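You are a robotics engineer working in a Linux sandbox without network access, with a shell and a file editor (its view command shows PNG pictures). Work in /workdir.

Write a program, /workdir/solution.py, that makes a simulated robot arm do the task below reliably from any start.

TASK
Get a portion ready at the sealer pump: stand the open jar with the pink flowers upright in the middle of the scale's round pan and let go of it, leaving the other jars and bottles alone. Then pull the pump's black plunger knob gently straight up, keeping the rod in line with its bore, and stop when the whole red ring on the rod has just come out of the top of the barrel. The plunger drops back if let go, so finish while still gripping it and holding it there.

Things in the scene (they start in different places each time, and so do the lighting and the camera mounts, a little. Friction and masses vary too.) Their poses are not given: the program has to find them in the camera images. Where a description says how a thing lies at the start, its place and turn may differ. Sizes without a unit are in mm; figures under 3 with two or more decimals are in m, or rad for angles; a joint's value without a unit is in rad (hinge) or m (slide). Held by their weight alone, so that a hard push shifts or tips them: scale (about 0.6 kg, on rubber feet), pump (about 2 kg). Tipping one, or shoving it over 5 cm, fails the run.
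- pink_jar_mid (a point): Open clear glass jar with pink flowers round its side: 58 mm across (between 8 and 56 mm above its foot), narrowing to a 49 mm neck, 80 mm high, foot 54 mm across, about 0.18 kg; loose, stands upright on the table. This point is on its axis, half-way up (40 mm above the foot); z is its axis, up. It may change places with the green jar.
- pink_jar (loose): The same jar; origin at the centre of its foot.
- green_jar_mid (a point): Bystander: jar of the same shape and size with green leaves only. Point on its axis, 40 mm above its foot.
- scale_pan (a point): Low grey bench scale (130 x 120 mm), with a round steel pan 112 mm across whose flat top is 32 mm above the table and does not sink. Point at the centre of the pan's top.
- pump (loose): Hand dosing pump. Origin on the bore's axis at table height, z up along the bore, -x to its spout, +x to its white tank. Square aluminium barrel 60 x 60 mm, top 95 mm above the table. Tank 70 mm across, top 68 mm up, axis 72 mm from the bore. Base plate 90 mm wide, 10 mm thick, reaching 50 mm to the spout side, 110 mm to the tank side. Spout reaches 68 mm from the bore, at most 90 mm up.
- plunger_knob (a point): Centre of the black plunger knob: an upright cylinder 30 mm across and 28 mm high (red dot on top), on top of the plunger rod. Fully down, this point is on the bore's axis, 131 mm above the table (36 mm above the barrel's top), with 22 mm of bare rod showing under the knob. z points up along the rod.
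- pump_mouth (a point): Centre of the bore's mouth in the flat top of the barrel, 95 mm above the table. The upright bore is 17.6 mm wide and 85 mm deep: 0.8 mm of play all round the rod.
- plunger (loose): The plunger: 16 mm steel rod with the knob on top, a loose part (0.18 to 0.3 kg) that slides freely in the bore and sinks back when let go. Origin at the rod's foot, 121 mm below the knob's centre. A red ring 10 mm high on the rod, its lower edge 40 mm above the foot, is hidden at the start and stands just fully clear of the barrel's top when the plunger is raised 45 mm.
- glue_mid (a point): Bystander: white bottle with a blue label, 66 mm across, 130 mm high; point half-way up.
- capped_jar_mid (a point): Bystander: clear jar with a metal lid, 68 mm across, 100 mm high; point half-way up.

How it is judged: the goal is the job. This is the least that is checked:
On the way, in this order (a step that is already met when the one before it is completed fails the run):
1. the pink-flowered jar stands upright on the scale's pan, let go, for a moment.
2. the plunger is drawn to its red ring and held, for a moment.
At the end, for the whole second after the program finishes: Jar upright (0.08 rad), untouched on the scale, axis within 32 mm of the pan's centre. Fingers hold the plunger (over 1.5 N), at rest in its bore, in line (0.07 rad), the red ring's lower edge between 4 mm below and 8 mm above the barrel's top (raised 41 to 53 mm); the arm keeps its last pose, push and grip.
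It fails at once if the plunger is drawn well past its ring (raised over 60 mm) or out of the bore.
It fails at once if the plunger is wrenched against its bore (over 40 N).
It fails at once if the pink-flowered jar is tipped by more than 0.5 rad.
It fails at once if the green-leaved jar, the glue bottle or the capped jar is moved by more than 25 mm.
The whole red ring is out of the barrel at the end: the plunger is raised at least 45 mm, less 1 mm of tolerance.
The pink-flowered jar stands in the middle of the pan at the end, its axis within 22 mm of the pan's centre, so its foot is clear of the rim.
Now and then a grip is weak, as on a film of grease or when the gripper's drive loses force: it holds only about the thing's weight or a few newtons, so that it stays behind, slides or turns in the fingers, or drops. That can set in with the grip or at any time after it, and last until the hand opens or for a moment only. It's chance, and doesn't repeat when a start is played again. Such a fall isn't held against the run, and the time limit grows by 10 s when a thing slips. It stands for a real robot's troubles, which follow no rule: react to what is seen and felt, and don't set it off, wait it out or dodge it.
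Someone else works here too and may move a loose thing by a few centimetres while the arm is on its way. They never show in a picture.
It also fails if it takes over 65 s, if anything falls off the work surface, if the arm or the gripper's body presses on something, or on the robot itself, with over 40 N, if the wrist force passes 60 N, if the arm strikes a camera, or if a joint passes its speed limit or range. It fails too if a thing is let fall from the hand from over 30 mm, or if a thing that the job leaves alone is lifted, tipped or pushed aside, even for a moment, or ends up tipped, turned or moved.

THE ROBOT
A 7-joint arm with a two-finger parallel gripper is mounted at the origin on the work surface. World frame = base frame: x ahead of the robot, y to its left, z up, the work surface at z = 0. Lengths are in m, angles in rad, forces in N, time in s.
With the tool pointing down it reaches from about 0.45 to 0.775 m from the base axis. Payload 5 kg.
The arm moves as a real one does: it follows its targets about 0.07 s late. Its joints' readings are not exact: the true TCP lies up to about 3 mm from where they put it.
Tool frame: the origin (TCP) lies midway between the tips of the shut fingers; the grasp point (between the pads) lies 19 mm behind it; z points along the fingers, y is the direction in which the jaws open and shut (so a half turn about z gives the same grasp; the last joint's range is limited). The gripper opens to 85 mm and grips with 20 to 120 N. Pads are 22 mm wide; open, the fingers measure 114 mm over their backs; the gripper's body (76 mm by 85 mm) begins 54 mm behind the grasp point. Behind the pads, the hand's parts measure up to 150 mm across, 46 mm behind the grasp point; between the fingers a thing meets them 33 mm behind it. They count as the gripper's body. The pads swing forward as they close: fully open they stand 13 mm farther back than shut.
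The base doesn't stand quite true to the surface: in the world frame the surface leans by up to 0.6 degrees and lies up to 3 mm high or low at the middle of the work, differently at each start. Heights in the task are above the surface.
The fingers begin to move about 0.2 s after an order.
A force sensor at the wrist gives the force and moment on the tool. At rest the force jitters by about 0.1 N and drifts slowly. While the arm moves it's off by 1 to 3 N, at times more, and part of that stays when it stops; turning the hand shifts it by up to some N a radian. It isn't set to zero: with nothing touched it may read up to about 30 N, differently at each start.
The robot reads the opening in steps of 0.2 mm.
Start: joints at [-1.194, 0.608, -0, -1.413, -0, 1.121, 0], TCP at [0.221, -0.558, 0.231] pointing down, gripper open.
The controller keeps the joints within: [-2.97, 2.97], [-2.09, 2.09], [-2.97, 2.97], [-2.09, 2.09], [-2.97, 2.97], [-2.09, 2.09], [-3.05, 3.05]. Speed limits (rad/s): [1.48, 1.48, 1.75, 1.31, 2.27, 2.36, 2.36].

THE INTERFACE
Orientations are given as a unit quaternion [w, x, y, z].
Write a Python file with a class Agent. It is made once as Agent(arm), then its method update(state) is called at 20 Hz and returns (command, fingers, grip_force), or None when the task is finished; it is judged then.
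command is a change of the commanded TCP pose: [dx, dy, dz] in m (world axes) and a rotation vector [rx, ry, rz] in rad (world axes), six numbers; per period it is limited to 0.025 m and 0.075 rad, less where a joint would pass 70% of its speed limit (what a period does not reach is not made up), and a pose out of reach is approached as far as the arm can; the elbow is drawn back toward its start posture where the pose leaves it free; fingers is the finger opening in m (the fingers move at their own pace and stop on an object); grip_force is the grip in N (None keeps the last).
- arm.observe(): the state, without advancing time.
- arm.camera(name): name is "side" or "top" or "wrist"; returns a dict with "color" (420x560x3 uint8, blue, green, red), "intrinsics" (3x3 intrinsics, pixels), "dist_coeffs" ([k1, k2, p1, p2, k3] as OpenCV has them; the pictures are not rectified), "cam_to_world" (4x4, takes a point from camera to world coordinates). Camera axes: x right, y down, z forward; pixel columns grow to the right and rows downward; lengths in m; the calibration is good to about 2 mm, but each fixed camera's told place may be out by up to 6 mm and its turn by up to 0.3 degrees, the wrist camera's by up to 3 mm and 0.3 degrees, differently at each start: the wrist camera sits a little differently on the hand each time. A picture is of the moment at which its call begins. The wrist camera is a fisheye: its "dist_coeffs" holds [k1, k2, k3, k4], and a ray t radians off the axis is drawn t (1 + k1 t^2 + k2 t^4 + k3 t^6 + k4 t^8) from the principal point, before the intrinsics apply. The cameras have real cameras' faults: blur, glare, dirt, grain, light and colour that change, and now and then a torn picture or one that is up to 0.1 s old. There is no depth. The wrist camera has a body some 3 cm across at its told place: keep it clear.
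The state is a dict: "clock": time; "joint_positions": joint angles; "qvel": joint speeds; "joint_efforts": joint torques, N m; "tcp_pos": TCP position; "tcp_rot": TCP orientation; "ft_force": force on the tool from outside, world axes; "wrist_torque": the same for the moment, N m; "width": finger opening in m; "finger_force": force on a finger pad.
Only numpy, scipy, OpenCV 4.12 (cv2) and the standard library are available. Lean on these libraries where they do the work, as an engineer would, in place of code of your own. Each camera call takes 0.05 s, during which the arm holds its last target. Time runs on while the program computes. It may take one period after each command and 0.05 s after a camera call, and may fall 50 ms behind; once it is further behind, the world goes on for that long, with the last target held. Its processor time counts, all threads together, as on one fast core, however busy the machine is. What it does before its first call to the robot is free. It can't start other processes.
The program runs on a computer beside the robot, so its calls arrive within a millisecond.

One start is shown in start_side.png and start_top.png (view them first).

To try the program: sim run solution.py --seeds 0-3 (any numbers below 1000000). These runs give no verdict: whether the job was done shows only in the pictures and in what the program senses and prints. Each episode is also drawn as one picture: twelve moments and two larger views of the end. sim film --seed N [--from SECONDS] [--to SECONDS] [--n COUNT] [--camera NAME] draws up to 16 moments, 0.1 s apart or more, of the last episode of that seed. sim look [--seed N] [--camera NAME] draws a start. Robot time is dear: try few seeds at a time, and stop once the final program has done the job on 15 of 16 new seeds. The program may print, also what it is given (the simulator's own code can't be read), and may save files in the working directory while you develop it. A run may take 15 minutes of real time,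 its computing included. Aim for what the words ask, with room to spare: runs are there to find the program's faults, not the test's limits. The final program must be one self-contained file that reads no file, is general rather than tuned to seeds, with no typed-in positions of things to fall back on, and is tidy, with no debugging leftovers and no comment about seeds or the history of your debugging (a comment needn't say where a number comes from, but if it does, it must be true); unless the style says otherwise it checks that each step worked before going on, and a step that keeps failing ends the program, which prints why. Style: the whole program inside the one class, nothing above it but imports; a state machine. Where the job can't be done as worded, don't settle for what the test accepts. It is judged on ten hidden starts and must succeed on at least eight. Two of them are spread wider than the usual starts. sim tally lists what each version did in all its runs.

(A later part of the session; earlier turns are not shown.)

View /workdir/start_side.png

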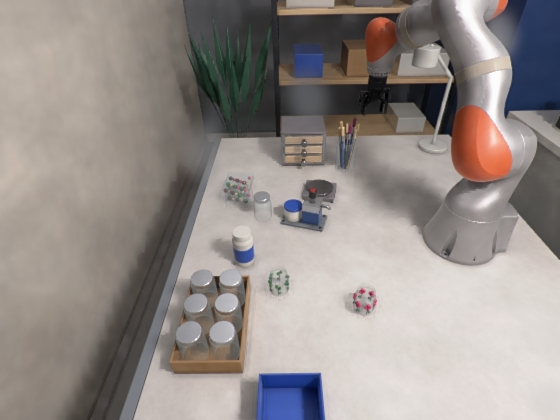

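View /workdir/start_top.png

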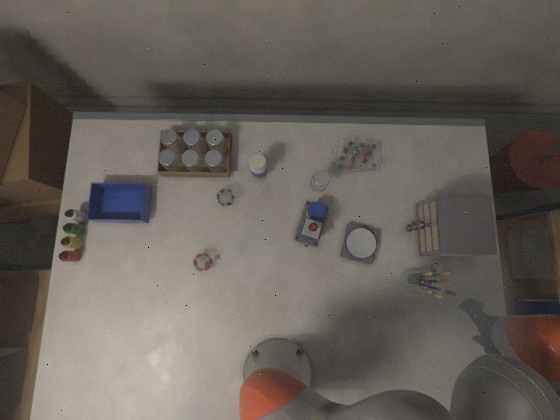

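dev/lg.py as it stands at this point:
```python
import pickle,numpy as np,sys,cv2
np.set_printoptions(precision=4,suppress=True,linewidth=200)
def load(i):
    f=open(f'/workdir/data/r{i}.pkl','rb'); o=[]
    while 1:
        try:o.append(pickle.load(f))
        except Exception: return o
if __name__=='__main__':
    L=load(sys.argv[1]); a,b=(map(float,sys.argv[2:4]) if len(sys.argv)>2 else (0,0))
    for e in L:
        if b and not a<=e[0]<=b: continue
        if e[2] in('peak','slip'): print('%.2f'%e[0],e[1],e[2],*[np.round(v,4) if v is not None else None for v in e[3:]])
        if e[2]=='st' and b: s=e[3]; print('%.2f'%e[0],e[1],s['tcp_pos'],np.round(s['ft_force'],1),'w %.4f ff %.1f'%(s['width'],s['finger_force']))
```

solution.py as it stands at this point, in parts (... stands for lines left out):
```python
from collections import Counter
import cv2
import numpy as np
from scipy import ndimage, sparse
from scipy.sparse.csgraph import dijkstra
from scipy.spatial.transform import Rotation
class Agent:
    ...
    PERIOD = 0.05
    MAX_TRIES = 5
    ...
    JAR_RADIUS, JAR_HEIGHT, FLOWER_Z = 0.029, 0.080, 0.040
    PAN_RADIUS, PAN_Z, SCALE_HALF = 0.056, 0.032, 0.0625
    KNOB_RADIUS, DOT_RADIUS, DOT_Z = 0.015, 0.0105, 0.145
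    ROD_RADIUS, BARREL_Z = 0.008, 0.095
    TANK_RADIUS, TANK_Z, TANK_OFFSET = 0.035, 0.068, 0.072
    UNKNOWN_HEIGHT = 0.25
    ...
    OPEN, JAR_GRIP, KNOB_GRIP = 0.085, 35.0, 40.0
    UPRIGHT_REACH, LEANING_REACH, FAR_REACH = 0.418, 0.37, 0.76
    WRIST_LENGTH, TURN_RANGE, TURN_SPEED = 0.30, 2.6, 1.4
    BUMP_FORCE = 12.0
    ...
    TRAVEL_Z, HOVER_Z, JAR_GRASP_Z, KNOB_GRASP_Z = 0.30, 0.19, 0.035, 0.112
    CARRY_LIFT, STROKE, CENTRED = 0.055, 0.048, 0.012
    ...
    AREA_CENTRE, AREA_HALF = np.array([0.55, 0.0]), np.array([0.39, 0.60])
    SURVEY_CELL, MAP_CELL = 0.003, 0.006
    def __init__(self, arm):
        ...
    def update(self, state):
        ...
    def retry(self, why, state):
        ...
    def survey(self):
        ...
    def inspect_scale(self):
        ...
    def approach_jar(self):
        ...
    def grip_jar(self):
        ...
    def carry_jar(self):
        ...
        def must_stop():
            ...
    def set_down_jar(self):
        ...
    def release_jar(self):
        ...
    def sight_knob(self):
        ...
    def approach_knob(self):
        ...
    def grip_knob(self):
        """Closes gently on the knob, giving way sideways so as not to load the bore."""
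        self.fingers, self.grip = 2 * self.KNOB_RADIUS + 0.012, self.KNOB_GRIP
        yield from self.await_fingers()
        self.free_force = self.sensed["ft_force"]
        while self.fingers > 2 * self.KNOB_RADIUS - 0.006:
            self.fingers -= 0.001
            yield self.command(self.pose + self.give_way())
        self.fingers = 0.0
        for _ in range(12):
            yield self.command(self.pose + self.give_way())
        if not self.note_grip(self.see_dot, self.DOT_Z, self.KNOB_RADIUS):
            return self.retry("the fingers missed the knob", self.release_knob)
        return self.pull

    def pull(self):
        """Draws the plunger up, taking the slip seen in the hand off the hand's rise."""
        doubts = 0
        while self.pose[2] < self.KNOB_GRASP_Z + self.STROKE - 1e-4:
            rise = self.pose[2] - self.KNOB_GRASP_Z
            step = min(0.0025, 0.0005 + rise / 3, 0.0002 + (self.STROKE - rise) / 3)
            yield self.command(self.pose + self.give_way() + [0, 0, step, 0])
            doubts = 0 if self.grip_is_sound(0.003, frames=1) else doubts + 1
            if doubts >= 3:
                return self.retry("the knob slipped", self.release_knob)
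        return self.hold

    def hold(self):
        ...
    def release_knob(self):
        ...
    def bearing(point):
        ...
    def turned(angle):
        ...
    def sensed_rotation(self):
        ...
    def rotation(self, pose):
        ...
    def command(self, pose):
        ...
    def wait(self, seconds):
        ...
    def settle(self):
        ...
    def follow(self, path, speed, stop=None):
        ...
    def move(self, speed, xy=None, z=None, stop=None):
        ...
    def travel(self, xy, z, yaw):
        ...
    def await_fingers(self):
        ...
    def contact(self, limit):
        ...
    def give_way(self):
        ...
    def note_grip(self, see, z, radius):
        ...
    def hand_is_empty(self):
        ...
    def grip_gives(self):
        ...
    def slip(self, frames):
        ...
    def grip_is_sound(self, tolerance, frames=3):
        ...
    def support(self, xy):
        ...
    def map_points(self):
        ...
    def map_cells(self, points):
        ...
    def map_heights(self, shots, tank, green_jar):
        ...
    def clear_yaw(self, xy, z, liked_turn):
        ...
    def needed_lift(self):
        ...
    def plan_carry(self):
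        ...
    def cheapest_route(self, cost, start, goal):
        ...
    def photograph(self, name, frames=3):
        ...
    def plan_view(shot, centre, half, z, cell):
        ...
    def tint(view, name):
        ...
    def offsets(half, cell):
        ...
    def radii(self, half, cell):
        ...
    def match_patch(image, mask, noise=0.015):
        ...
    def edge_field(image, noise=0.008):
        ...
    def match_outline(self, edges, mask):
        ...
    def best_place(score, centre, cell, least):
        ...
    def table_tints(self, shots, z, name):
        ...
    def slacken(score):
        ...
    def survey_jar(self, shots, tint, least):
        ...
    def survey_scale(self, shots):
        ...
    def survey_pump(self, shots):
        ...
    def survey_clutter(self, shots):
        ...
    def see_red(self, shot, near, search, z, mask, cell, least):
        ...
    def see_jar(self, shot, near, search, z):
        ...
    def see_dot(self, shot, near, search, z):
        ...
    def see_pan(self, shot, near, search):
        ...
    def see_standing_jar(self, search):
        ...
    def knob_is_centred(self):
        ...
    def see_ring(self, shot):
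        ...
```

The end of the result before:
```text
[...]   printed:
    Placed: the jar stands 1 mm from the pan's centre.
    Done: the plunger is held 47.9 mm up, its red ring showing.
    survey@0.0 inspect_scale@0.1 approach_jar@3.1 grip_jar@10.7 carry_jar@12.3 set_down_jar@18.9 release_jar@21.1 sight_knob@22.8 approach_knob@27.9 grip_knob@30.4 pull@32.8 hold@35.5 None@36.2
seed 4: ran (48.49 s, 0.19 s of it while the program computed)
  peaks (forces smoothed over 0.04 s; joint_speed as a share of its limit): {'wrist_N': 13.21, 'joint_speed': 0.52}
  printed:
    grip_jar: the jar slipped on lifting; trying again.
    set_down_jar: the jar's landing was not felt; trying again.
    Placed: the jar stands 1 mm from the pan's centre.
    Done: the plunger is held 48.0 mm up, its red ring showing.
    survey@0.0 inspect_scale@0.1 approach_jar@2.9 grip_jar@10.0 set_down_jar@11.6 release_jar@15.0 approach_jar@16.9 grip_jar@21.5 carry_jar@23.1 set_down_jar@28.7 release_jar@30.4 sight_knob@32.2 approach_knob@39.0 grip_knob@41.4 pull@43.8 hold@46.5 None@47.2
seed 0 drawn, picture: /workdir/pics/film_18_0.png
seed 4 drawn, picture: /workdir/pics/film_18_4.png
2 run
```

View /workdir/pics/film_18_0.png

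```bash
cd /workdir; python3 dev/lg.py 0 | grep -v "pull peak"; python3 dev/lg.py 4 10.3 15.2 | awk '/peak|slip/||NR%2==0'; echo;  python3 dev/lg.py 0 20.6 21.6;  python3 dev/lg.py 0 31.4 36.3 | grep -v "peak\|slip" | awk 'NR%2==0'
cat > dev/sh.py <<'EOF'
from lg import *
L=load(sys.argv[1]); S=[e for e in L if e[2]=='shot' and e[3]=='wrist' and e[1] not in('pull','release_knob')]
if len(sys.argv)>2: S=[e for e in S if e[1] in sys.argv[2:]]
ims=[cv2.putText(e[4]['color'][110:340,150:430].copy(),'%s %.1f'%(e[1],e[0]),(2,12),0,.45,(255,0,0)) for e in S]
ims+=[ims[0]*0]*(-len(ims)%4)
cv2.imwrite('/workdir/pics/o.png',cv2.resize(np.vstack([np.hstack(ims[k:k+4]) for k in range(0,len(ims),4)]),None,fx=1.5,fy=1.5,interpolation=cv2.INTER_CUBIC))
EOF
python3 dev/sh.py 4 grip_jar carry_jar release_jar grip_knob hold
```

View /workdir/pics/o.png

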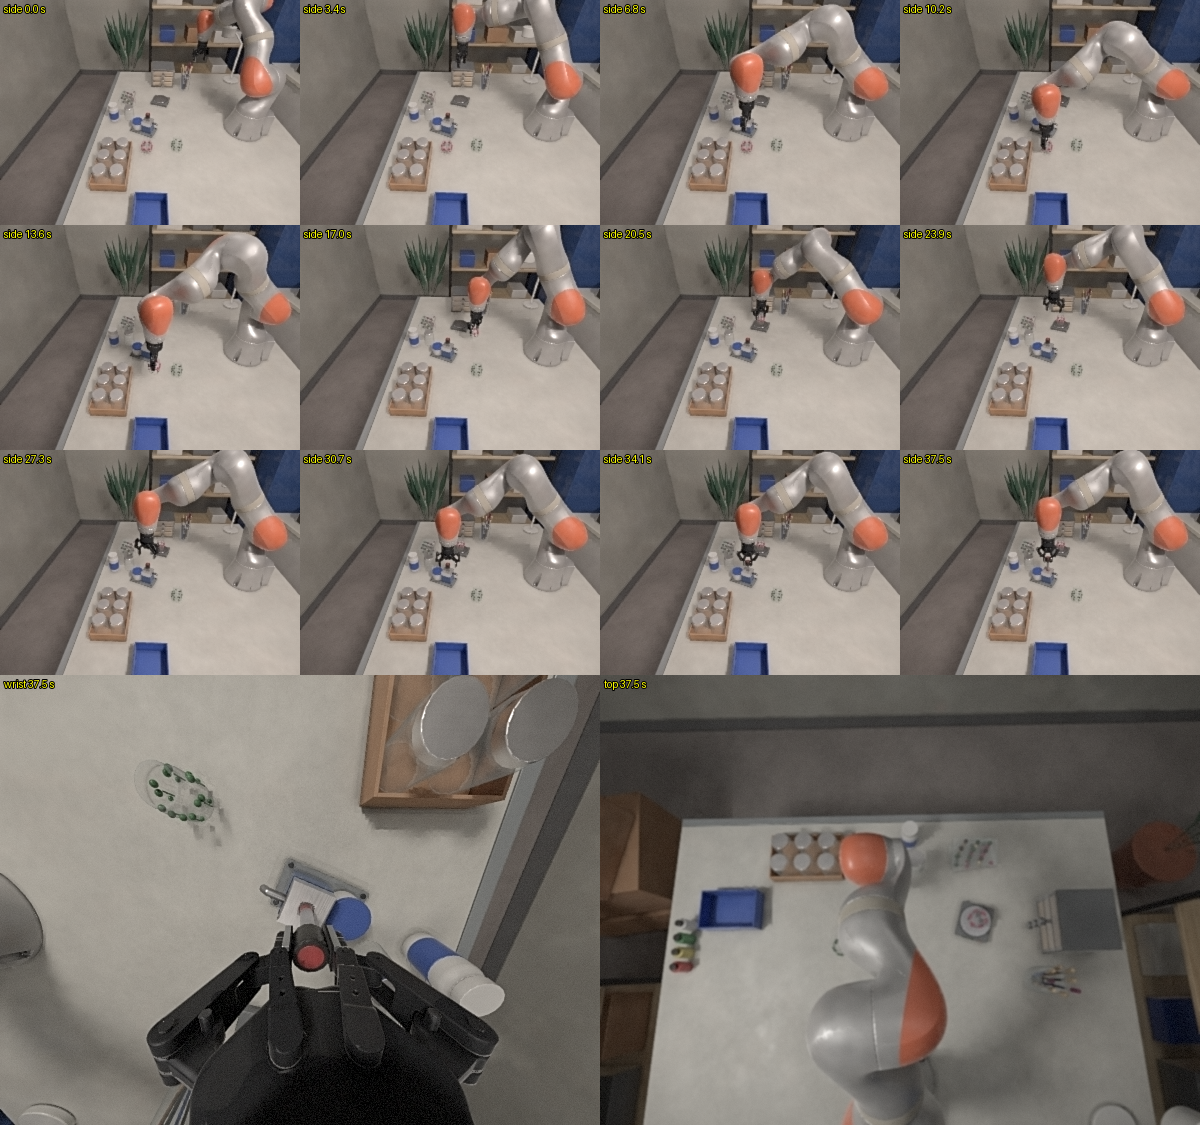

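```text
0.05 survey peak 1.3036 0.8 0.003 [0.6357 0.2165]
0.05 survey peak 2.0742 1.2 0.003 [ 0.5458 -0.2906]
0.05 survey peak 3.7417 2.4 0.003 [0.6364 0.054 ]
0.05 survey peak 3.7417 2.4 0.003 [0.7034 0.0257]
0.05 survey peak 1.0531 0.7 0.003 [0.464  0.1972]
3.08 inspect_scale peak 0.7629 0.4 0.002 [ 0.539  -0.2921]
6.18 approach_jar peak 0.6421 0.3 0.001 [0.6315 0.2127]
6.18 approach_jar peak 0.6433 0.3 0.001 [0.6315 0.2127]
7.88 approach_jar peak 0.6409 0.3 0.001 [0.6322 0.2125]
7.88 approach_jar peak 0.6426 0.3 0.001 [0.6322 0.2125]
9.23 approach_jar peak 0.6158 0.3 0.001 [0.6328 0.2124]
9.23 approach_jar peak 0.6186 0.3 0.001 [0.6327 0.2125]
10.73 grip_jar peak 0.5376 0.3 0.001 [0.6336 0.2124]
11.48 grip_jar peak 0.5182 0.3 0.001 [0.6343 0.2139]
12.33 grip_jar peak 0.526 0.3 0.001 [0.6344 0.2139]
12.33 grip_jar slip 0.0
18.38 carry_jar peak 0.5872 0.4 0.002 [ 0.5436 -0.296 ]
19.03 set_down_jar peak 0.5642 0.3 0.001 [0.6339 0.2142]
19.03 set_down_jar slip 0.0008
22.83 release_jar peak 0.6571 0.3 0.001 [ 0.5444 -0.2943]
22.83 release_jar peak 0.6562 0.3 0.001 [ 0.5444 -0.2943]
22.83 release_jar peak 0.7712 0.4 0.002 [ 0.5438 -0.2956]
25.33 sight_knob peak 0.9573 0.5 0.0005 [0.6269 0.0498]
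26.63 sight_knob peak 0.9565 0.5 0.0005 [0.6287 0.0475]
27.93 sight_knob peak 0.8797 0.5 0.0005 [0.6323 0.0478]
29.38 approach_knob peak 0.9374 0.5 0.0005 [0.6326 0.0473]
30.43 approach_knob peak 0.9728 0.5 0.0005 [0.6326 0.0469]
32.78 grip_knob peak 0.9691 0.5 0.0005 [0.6324 0.0468]
32.98 pull slip 0.0
33.08 pull slip -0.0
33.18 pull slip -0.0
33.28 pull slip -0.0
33.38 pull slip -0.0
33.48 pull slip 0.0
33.58 pull slip -0.0
33.68 pull slip -0.0
33.78 pull slip -0.0
33.88 pull slip 0.0
33.98 pull slip -0.0
34.08 pull slip 0.0
34.18 pull slip 0.0
34.28 pull slip -0.0
34.38 pull slip 0.0
34.48 pull slip -0.0
34.58 pull slip 0.0001
34.68 pull slip -0.0
34.78 pull slip 0.0
34.88 pull slip -0.0
34.98 pull slip -0.0001
35.08 pull slip -0.0
35.18 pull slip -0.0
35.28 pull slip -0.0
35.38 pull slip -0.0
35.48 pull slip -0.0001
35.83 hold peak 0.9665 0.5 0.0005 [0.6324 0.0468]
35.83 hold slip -0.0
10.39 grip_jar [0.5485 0.2823 0.035 ] [-14.1  -0.7  -4.4] w 0.0849 ff 0.0
10.49 grip_jar [0.5485 0.2822 0.035 ] [-14.1  -0.9  -4.3] w 0.0728 ff 0.0
10.59 grip_jar [0.5485 0.2822 0.035 ] [-14.5  -1.5  -2.4] w 0.0585 ff 1.4
10.69 grip_jar [0.5487 0.2824 0.0353] [-14.6  -1.2   3.9] w 0.0559 ff 36.3
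10.79 grip_jar peak 0.5912 0.3 0.001 [0.5478 0.2827]
10.99 grip_jar [0.5487 0.2823 0.0353] [-14.1  -1.4   2.5] w 0.0559 ff 36.1
11.09 grip_jar [0.5484 0.2822 0.0357] [-14.3  -0.7  -6.5] w 0.0559 ff 18.8
11.19 grip_jar [0.5484 0.2822 0.0386] [-14.3  -0.8  -6.4] w 0.0562 ff 14.9
11.29 grip_jar [0.5484 0.2822 0.0434] [-14.5  -0.3  -5.7] w 0.0562 ff 12.8
11.39 grip_jar [0.5485 0.2822 0.0477] [-14.8  -0.3  -5.1] w 0.0562 ff 11.4
11.49 grip_jar [0.5485 0.2823 0.0498] [-14.1  -0.5  -5.3] w 0.0559 ff 13.9
11.59 grip_jar [0.5485 0.2822 0.05  ] [-14.5  -0.4  -5.3] w 0.0559 ff 15.0
11.64 grip_jar peak 0.4758 0.3 0.001 [0.5451 0.2767]
11.64 grip_jar slip 0.0126
11.84 set_down_jar [0.5485 0.2822 0.05  ] [-14.2  -0.6  -4.8] w 0.0559 ff 15.0
11.94 set_down_jar peak 0.4755 0.3 0.001 [0.5451 0.2767]
11.94 set_down_jar slip 0.0126
11.94 set_down_jar [0.5485 0.2823 0.05  ] [-14.2  -0.6  -4.9] w 0.0559 ff 15.0
12.19 set_down_jar [0.5485 0.2823 0.0496] [-14.6  -0.3  -2.6] w 0.0559 ff 15.5
12.29 set_down_jar [0.5485 0.2823 0.0486] [-14.6  -0.3  -3.1] w 0.0559 ff 16.2
12.39 set_down_jar [0.5485 0.2823 0.0476] [-14.8  -0.3  -2.4] w 0.0559 ff 16.8
12.49 set_down_jar [0.5485 0.2823 0.0466] [-14.9  -0.4  -2.6] w 0.0559 ff 17.4
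12.59 set_down_jar [0.5485 0.2823 0.0456] [-14.8  -0.1  -2.3] w 0.0559 ff 17.9
12.69 set_down_jar [0.5485 0.2823 0.0446] [-14.6  -0.3  -2.6] w 0.0559 ff 15.2
12.79 set_down_jar [0.5485 0.2823 0.0436] [-14.5  -0.4  -2.5] w 0.0559 ff 15.0
12.89 set_down_jar [0.5485 0.2823 0.0426] [-14.7  -0.1  -2.8] w 0.0559 ff 15.0
12.99 set_down_jar [0.5485 0.2823 0.0416] [-14.5  -0.3  -2.6] w 0.0559 ff 15.0
13.09 set_down_jar [0.5485 0.2823 0.0406] [-14.8  -0.4  -2.7] w 0.0559 ff 15.0
13.19 set_down_jar [0.5485 0.2823 0.0396] [-15.   -0.3  -2.7] w 0.0562 ff 15.0
13.29 set_down_jar [0.5485 0.2823 0.0386] [-14.6   0.   -2.8] w 0.0562 ff 15.0
13.39 set_down_jar [0.5485 0.2823 0.0376] [-14.7  -0.   -2.8] w 0.0562 ff 15.0
13.49 set_down_jar [0.5485 0.2823 0.0366] [-14.6  -0.3  -2.7] w 0.0562 ff 15.0
13.59 set_down_jar [0.5485 0.2823 0.0356] [-14.6  -0.2  -2.7] w 0.0562 ff 15.0
13.69 set_down_jar [0.5485 0.2823 0.0346] [-14.2  -0.3  -2.8] w 0.0562 ff 15.0
13.79 set_down_jar [0.5485 0.2823 0.0336] [-14.2  -0.8  -2.9] w 0.0562 ff 15.0
13.89 set_down_jar [0.5486 0.2823 0.0326] [-13.8  -0.6  -2.8] w 0.0562 ff 15.0
13.99 set_down_jar [0.5486 0.2823 0.0316] [-13.8  -0.5  -2.8] w 0.0562 ff 15.0
14.09 set_down_jar [0.5486 0.2823 0.0306] [-13.6  -0.6  -2.7] w 0.0562 ff 15.0
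14.19 set_down_jar [0.5486 0.2823 0.0296] [-13.7  -0.6  -2.7] w 0.0562 ff 15.0
14.29 set_down_jar [0.5486 0.2823 0.0286] [-14.   -0.9  -3.2] w 0.0562 ff 15.0
14.39 set_down_jar [0.5486 0.2823 0.0276] [-14.1  -0.6  -2.8] w 0.0562 ff 15.0
14.49 set_down_jar [0.5486 0.2823 0.0266] [-14.2  -0.8  -2.6] w 0.0562 ff 15.0
14.59 set_down_jar [0.5486 0.2823 0.0256] [-14.   -0.9  -2.7] w 0.0562 ff 15.0
14.69 set_down_jar [0.5486 0.2823 0.0246] [-14.   -0.7  -2.9] w 0.0562 ff 15.0
14.79 set_down_jar [0.5486 0.2823 0.0236] [-13.9  -0.8  -2.9] w 0.0562 ff 15.0
14.89 set_down_jar [0.5486 0.2823 0.0226] [-13.7  -0.9  -3.2] w 0.0562 ff 15.0
14.99 release_jar [0.5486 0.2823 0.0216] [-13.9  -0.8  -2.8] w 0.0562 ff 15.0
15.09 release_jar [0.5486 0.2822 0.0211] [-13.9  -1.3  -2.9] w 0.0562 ff 15.0
15.19 release_jar [0.5486 0.2823 0.021 ] [-13.9  -1.2  -3.3] w 0.0562 ff 15.0

20.63 set_down_jar [ 0.5435 -0.296   0.0688] [  6.2   9.6 -22.8] w 0.0576 ff 37.8
20.68 set_down_jar [ 0.5435 -0.296   0.0683] [  6.4   9.6 -22.7] w 0.0576 ff 37.8
20.73 set_down_jar [ 0.5435 -0.296   0.0678] [  6.   10.1 -22.7] w 0.0576 ff 37.8
20.78 set_down_jar [ 0.5435 -0.296   0.0673] [  5.8   9.7 -22.6] w 0.0576 ff 37.8
20.83 set_down_jar [ 0.5435 -0.296   0.0668] [  5.9   9.7 -22.2] w 0.0576 ff 37.8
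20.88 set_down_jar [ 0.5435 -0.296   0.0663] [  6.    9.7 -22.5] w 0.0576 ff 37.8
20.93 set_down_jar [ 0.5436 -0.296   0.0658] [  6.    9.7 -22.9] w 0.0576 ff 37.8
20.98 set_down_jar [ 0.5435 -0.296   0.0653] [  5.9   9.6 -22.5] w 0.0576 ff 37.8
21.03 set_down_jar [ 0.5436 -0.296   0.0649] [ 3.8 11.2 -6.9] w 0.0576 ff 39.0
21.08 release_jar [ 0.5437 -0.2961  0.0649] [ 3.8 10.9 -6. ] w 0.0576 ff 39.1
21.13 release_jar [ 0.5437 -0.2961  0.0651] [  5.5  10.2 -17.3] w 0.0576 ff 38.2
21.18 release_jar [ 0.5437 -0.2961  0.0651] [  5.8  10.2 -17.2] w 0.0576 ff 38.2
21.23 release_jar [ 0.5437 -0.2961  0.0651] [  6.   10.  -16.9] w 0.0576 ff 38.2
21.28 release_jar [ 0.5437 -0.2961  0.0651] [  5.9  10.1 -16.8] w 0.0576 ff 38.2
21.33 release_jar [ 0.5436 -0.296   0.065 ] [  6.2   9.9 -20.6] w 0.0634 ff 0.0
21.38 release_jar [ 0.5436 -0.296   0.0649] [  5.9   9.9 -20.8] w 0.0704 ff 0.0
21.43 release_jar [ 0.5436 -0.296   0.0649] [  5.9   9.7 -20.7] w 0.0772 ff 0.0
21.48 release_jar [ 0.5436 -0.296   0.0649] [  6.    9.9 -20.3] w 0.0835 ff 0.0
21.53 release_jar [ 0.5436 -0.296   0.0649] [  5.9  10.  -20.4] w 0.0849 ff 0.0
21.58 release_jar [ 0.5436 -0.296   0.0649] [  5.9   9.9 -20.7] w 0.0849 ff 0.0
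31.48 grip_knob [0.6303 0.051  0.112 ] [  5.5  10.2 -20.5] w 0.0419 ff 0.0
31.58 grip_knob [0.6303 0.0509 0.112 ] [  5.4  10.1 -20.7] w 0.0400 ff 0.0
31.68 grip_knob [0.6303 0.051  0.112 ] [  5.3  10.1 -20.4] w 0.0381 ff 0.0
31.78 grip_knob [0.6303 0.051  0.112 ] [  5.4  10.1 -20.7] w 0.0360 ff 0.0
31.88 grip_knob [0.6303 0.051  0.112 ] [  5.5  10.1 -20.6] w 0.0339 ff 0.0
31.98 grip_knob [0.6303 0.0509 0.112 ] [  5.5  10.1 -20.4] w 0.0321 ff 0.0
32.08 grip_knob [0.6303 0.051  0.112 ] [  6.1  10.2 -20.6] w 0.0300 ff 0.1
32.18 grip_knob [0.6304 0.051  0.1121] [  5.3   9.9 -17.6] w 0.0290 ff 39.2
32.28 grip_knob [0.6304 0.051  0.1121] [  5.4  10.1 -17.6] w 0.0290 ff 39.2
32.38 grip_knob [0.6304 0.051  0.1121] [  5.1  10.1 -17.9] w 0.0290 ff 39.2
32.48 grip_knob [0.6304 0.051  0.1121] [  5.1  10.1 -17.6] w 0.0290 ff 39.2
32.58 grip_knob [0.6304 0.0509 0.1121] [  5.3  10.2 -17.5] w 0.0290 ff 39.2
32.68 grip_knob [0.6304 0.051  0.1121] [  5.1   9.9 -17.4] w 0.0290 ff 39.2
32.78 pull [0.6304 0.051  0.1121] [  5.1   9.9 -17.5] w 0.0290 ff 39.2
33.08 pull [0.6302 0.0509 0.1125] [  5.5  10.1 -23.5] w 0.0290 ff 39.6
33.28 pull [0.6302 0.0509 0.1141] [  5.5  10.3 -23.9] w 0.0290 ff 39.6
33.48 pull [0.6302 0.051  0.117 ] [  5.5  10.5 -24.5] w 0.0290 ff 39.6
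33.68 pull [0.6302 0.0509 0.1217] [  5.6  10.  -24.5] w 0.0290 ff 39.6
33.88 pull [0.6302 0.0509 0.1267] [  5.4   9.7 -24.4] w 0.0290 ff 39.6
34.08 pull [0.6302 0.0509 0.1317] [  5.6  10.  -24.3] w 0.0290 ff 39.6
34.28 pull [0.6302 0.051  0.1367] [  5.3  10.1 -24.4] w 0.0290 ff 39.6
34.48 pull [0.6302 0.0509 0.1417] [  5.5  10.  -24.7] w 0.0290 ff 39.6
34.68 pull [0.6302 0.0509 0.1467] [  5.5   9.9 -24.3] w 0.0290 ff 39.6
34.88 pull [0.6302 0.051  0.1517] [  5.3  10.4 -24.6] w 0.0290 ff 39.6
35.08 pull [0.6303 0.051  0.1563] [  5.6   9.7 -24. ] w 0.0290 ff 39.6
35.28 pull [0.6302 0.0509 0.1586] [  5.1  10.2 -23.6] w 0.0290 ff 39.6
35.48 hold [0.6302 0.051  0.1596] [  5.3  10.  -23.5] w 0.0290 ff 39.6
35.63 hold [0.6302 0.0509 0.1599] [  5.3   9.7 -23.3] w 0.0290 ff 39.6
35.73 hold [0.6302 0.051  0.1599] [  5.5   9.8 -23. ] w 0.0290 ff 39.6
35.83 hold [0.6302 0.0509 0.1599] [  5.3  10.  -23.3] w 0.0290 ff 39.6
```

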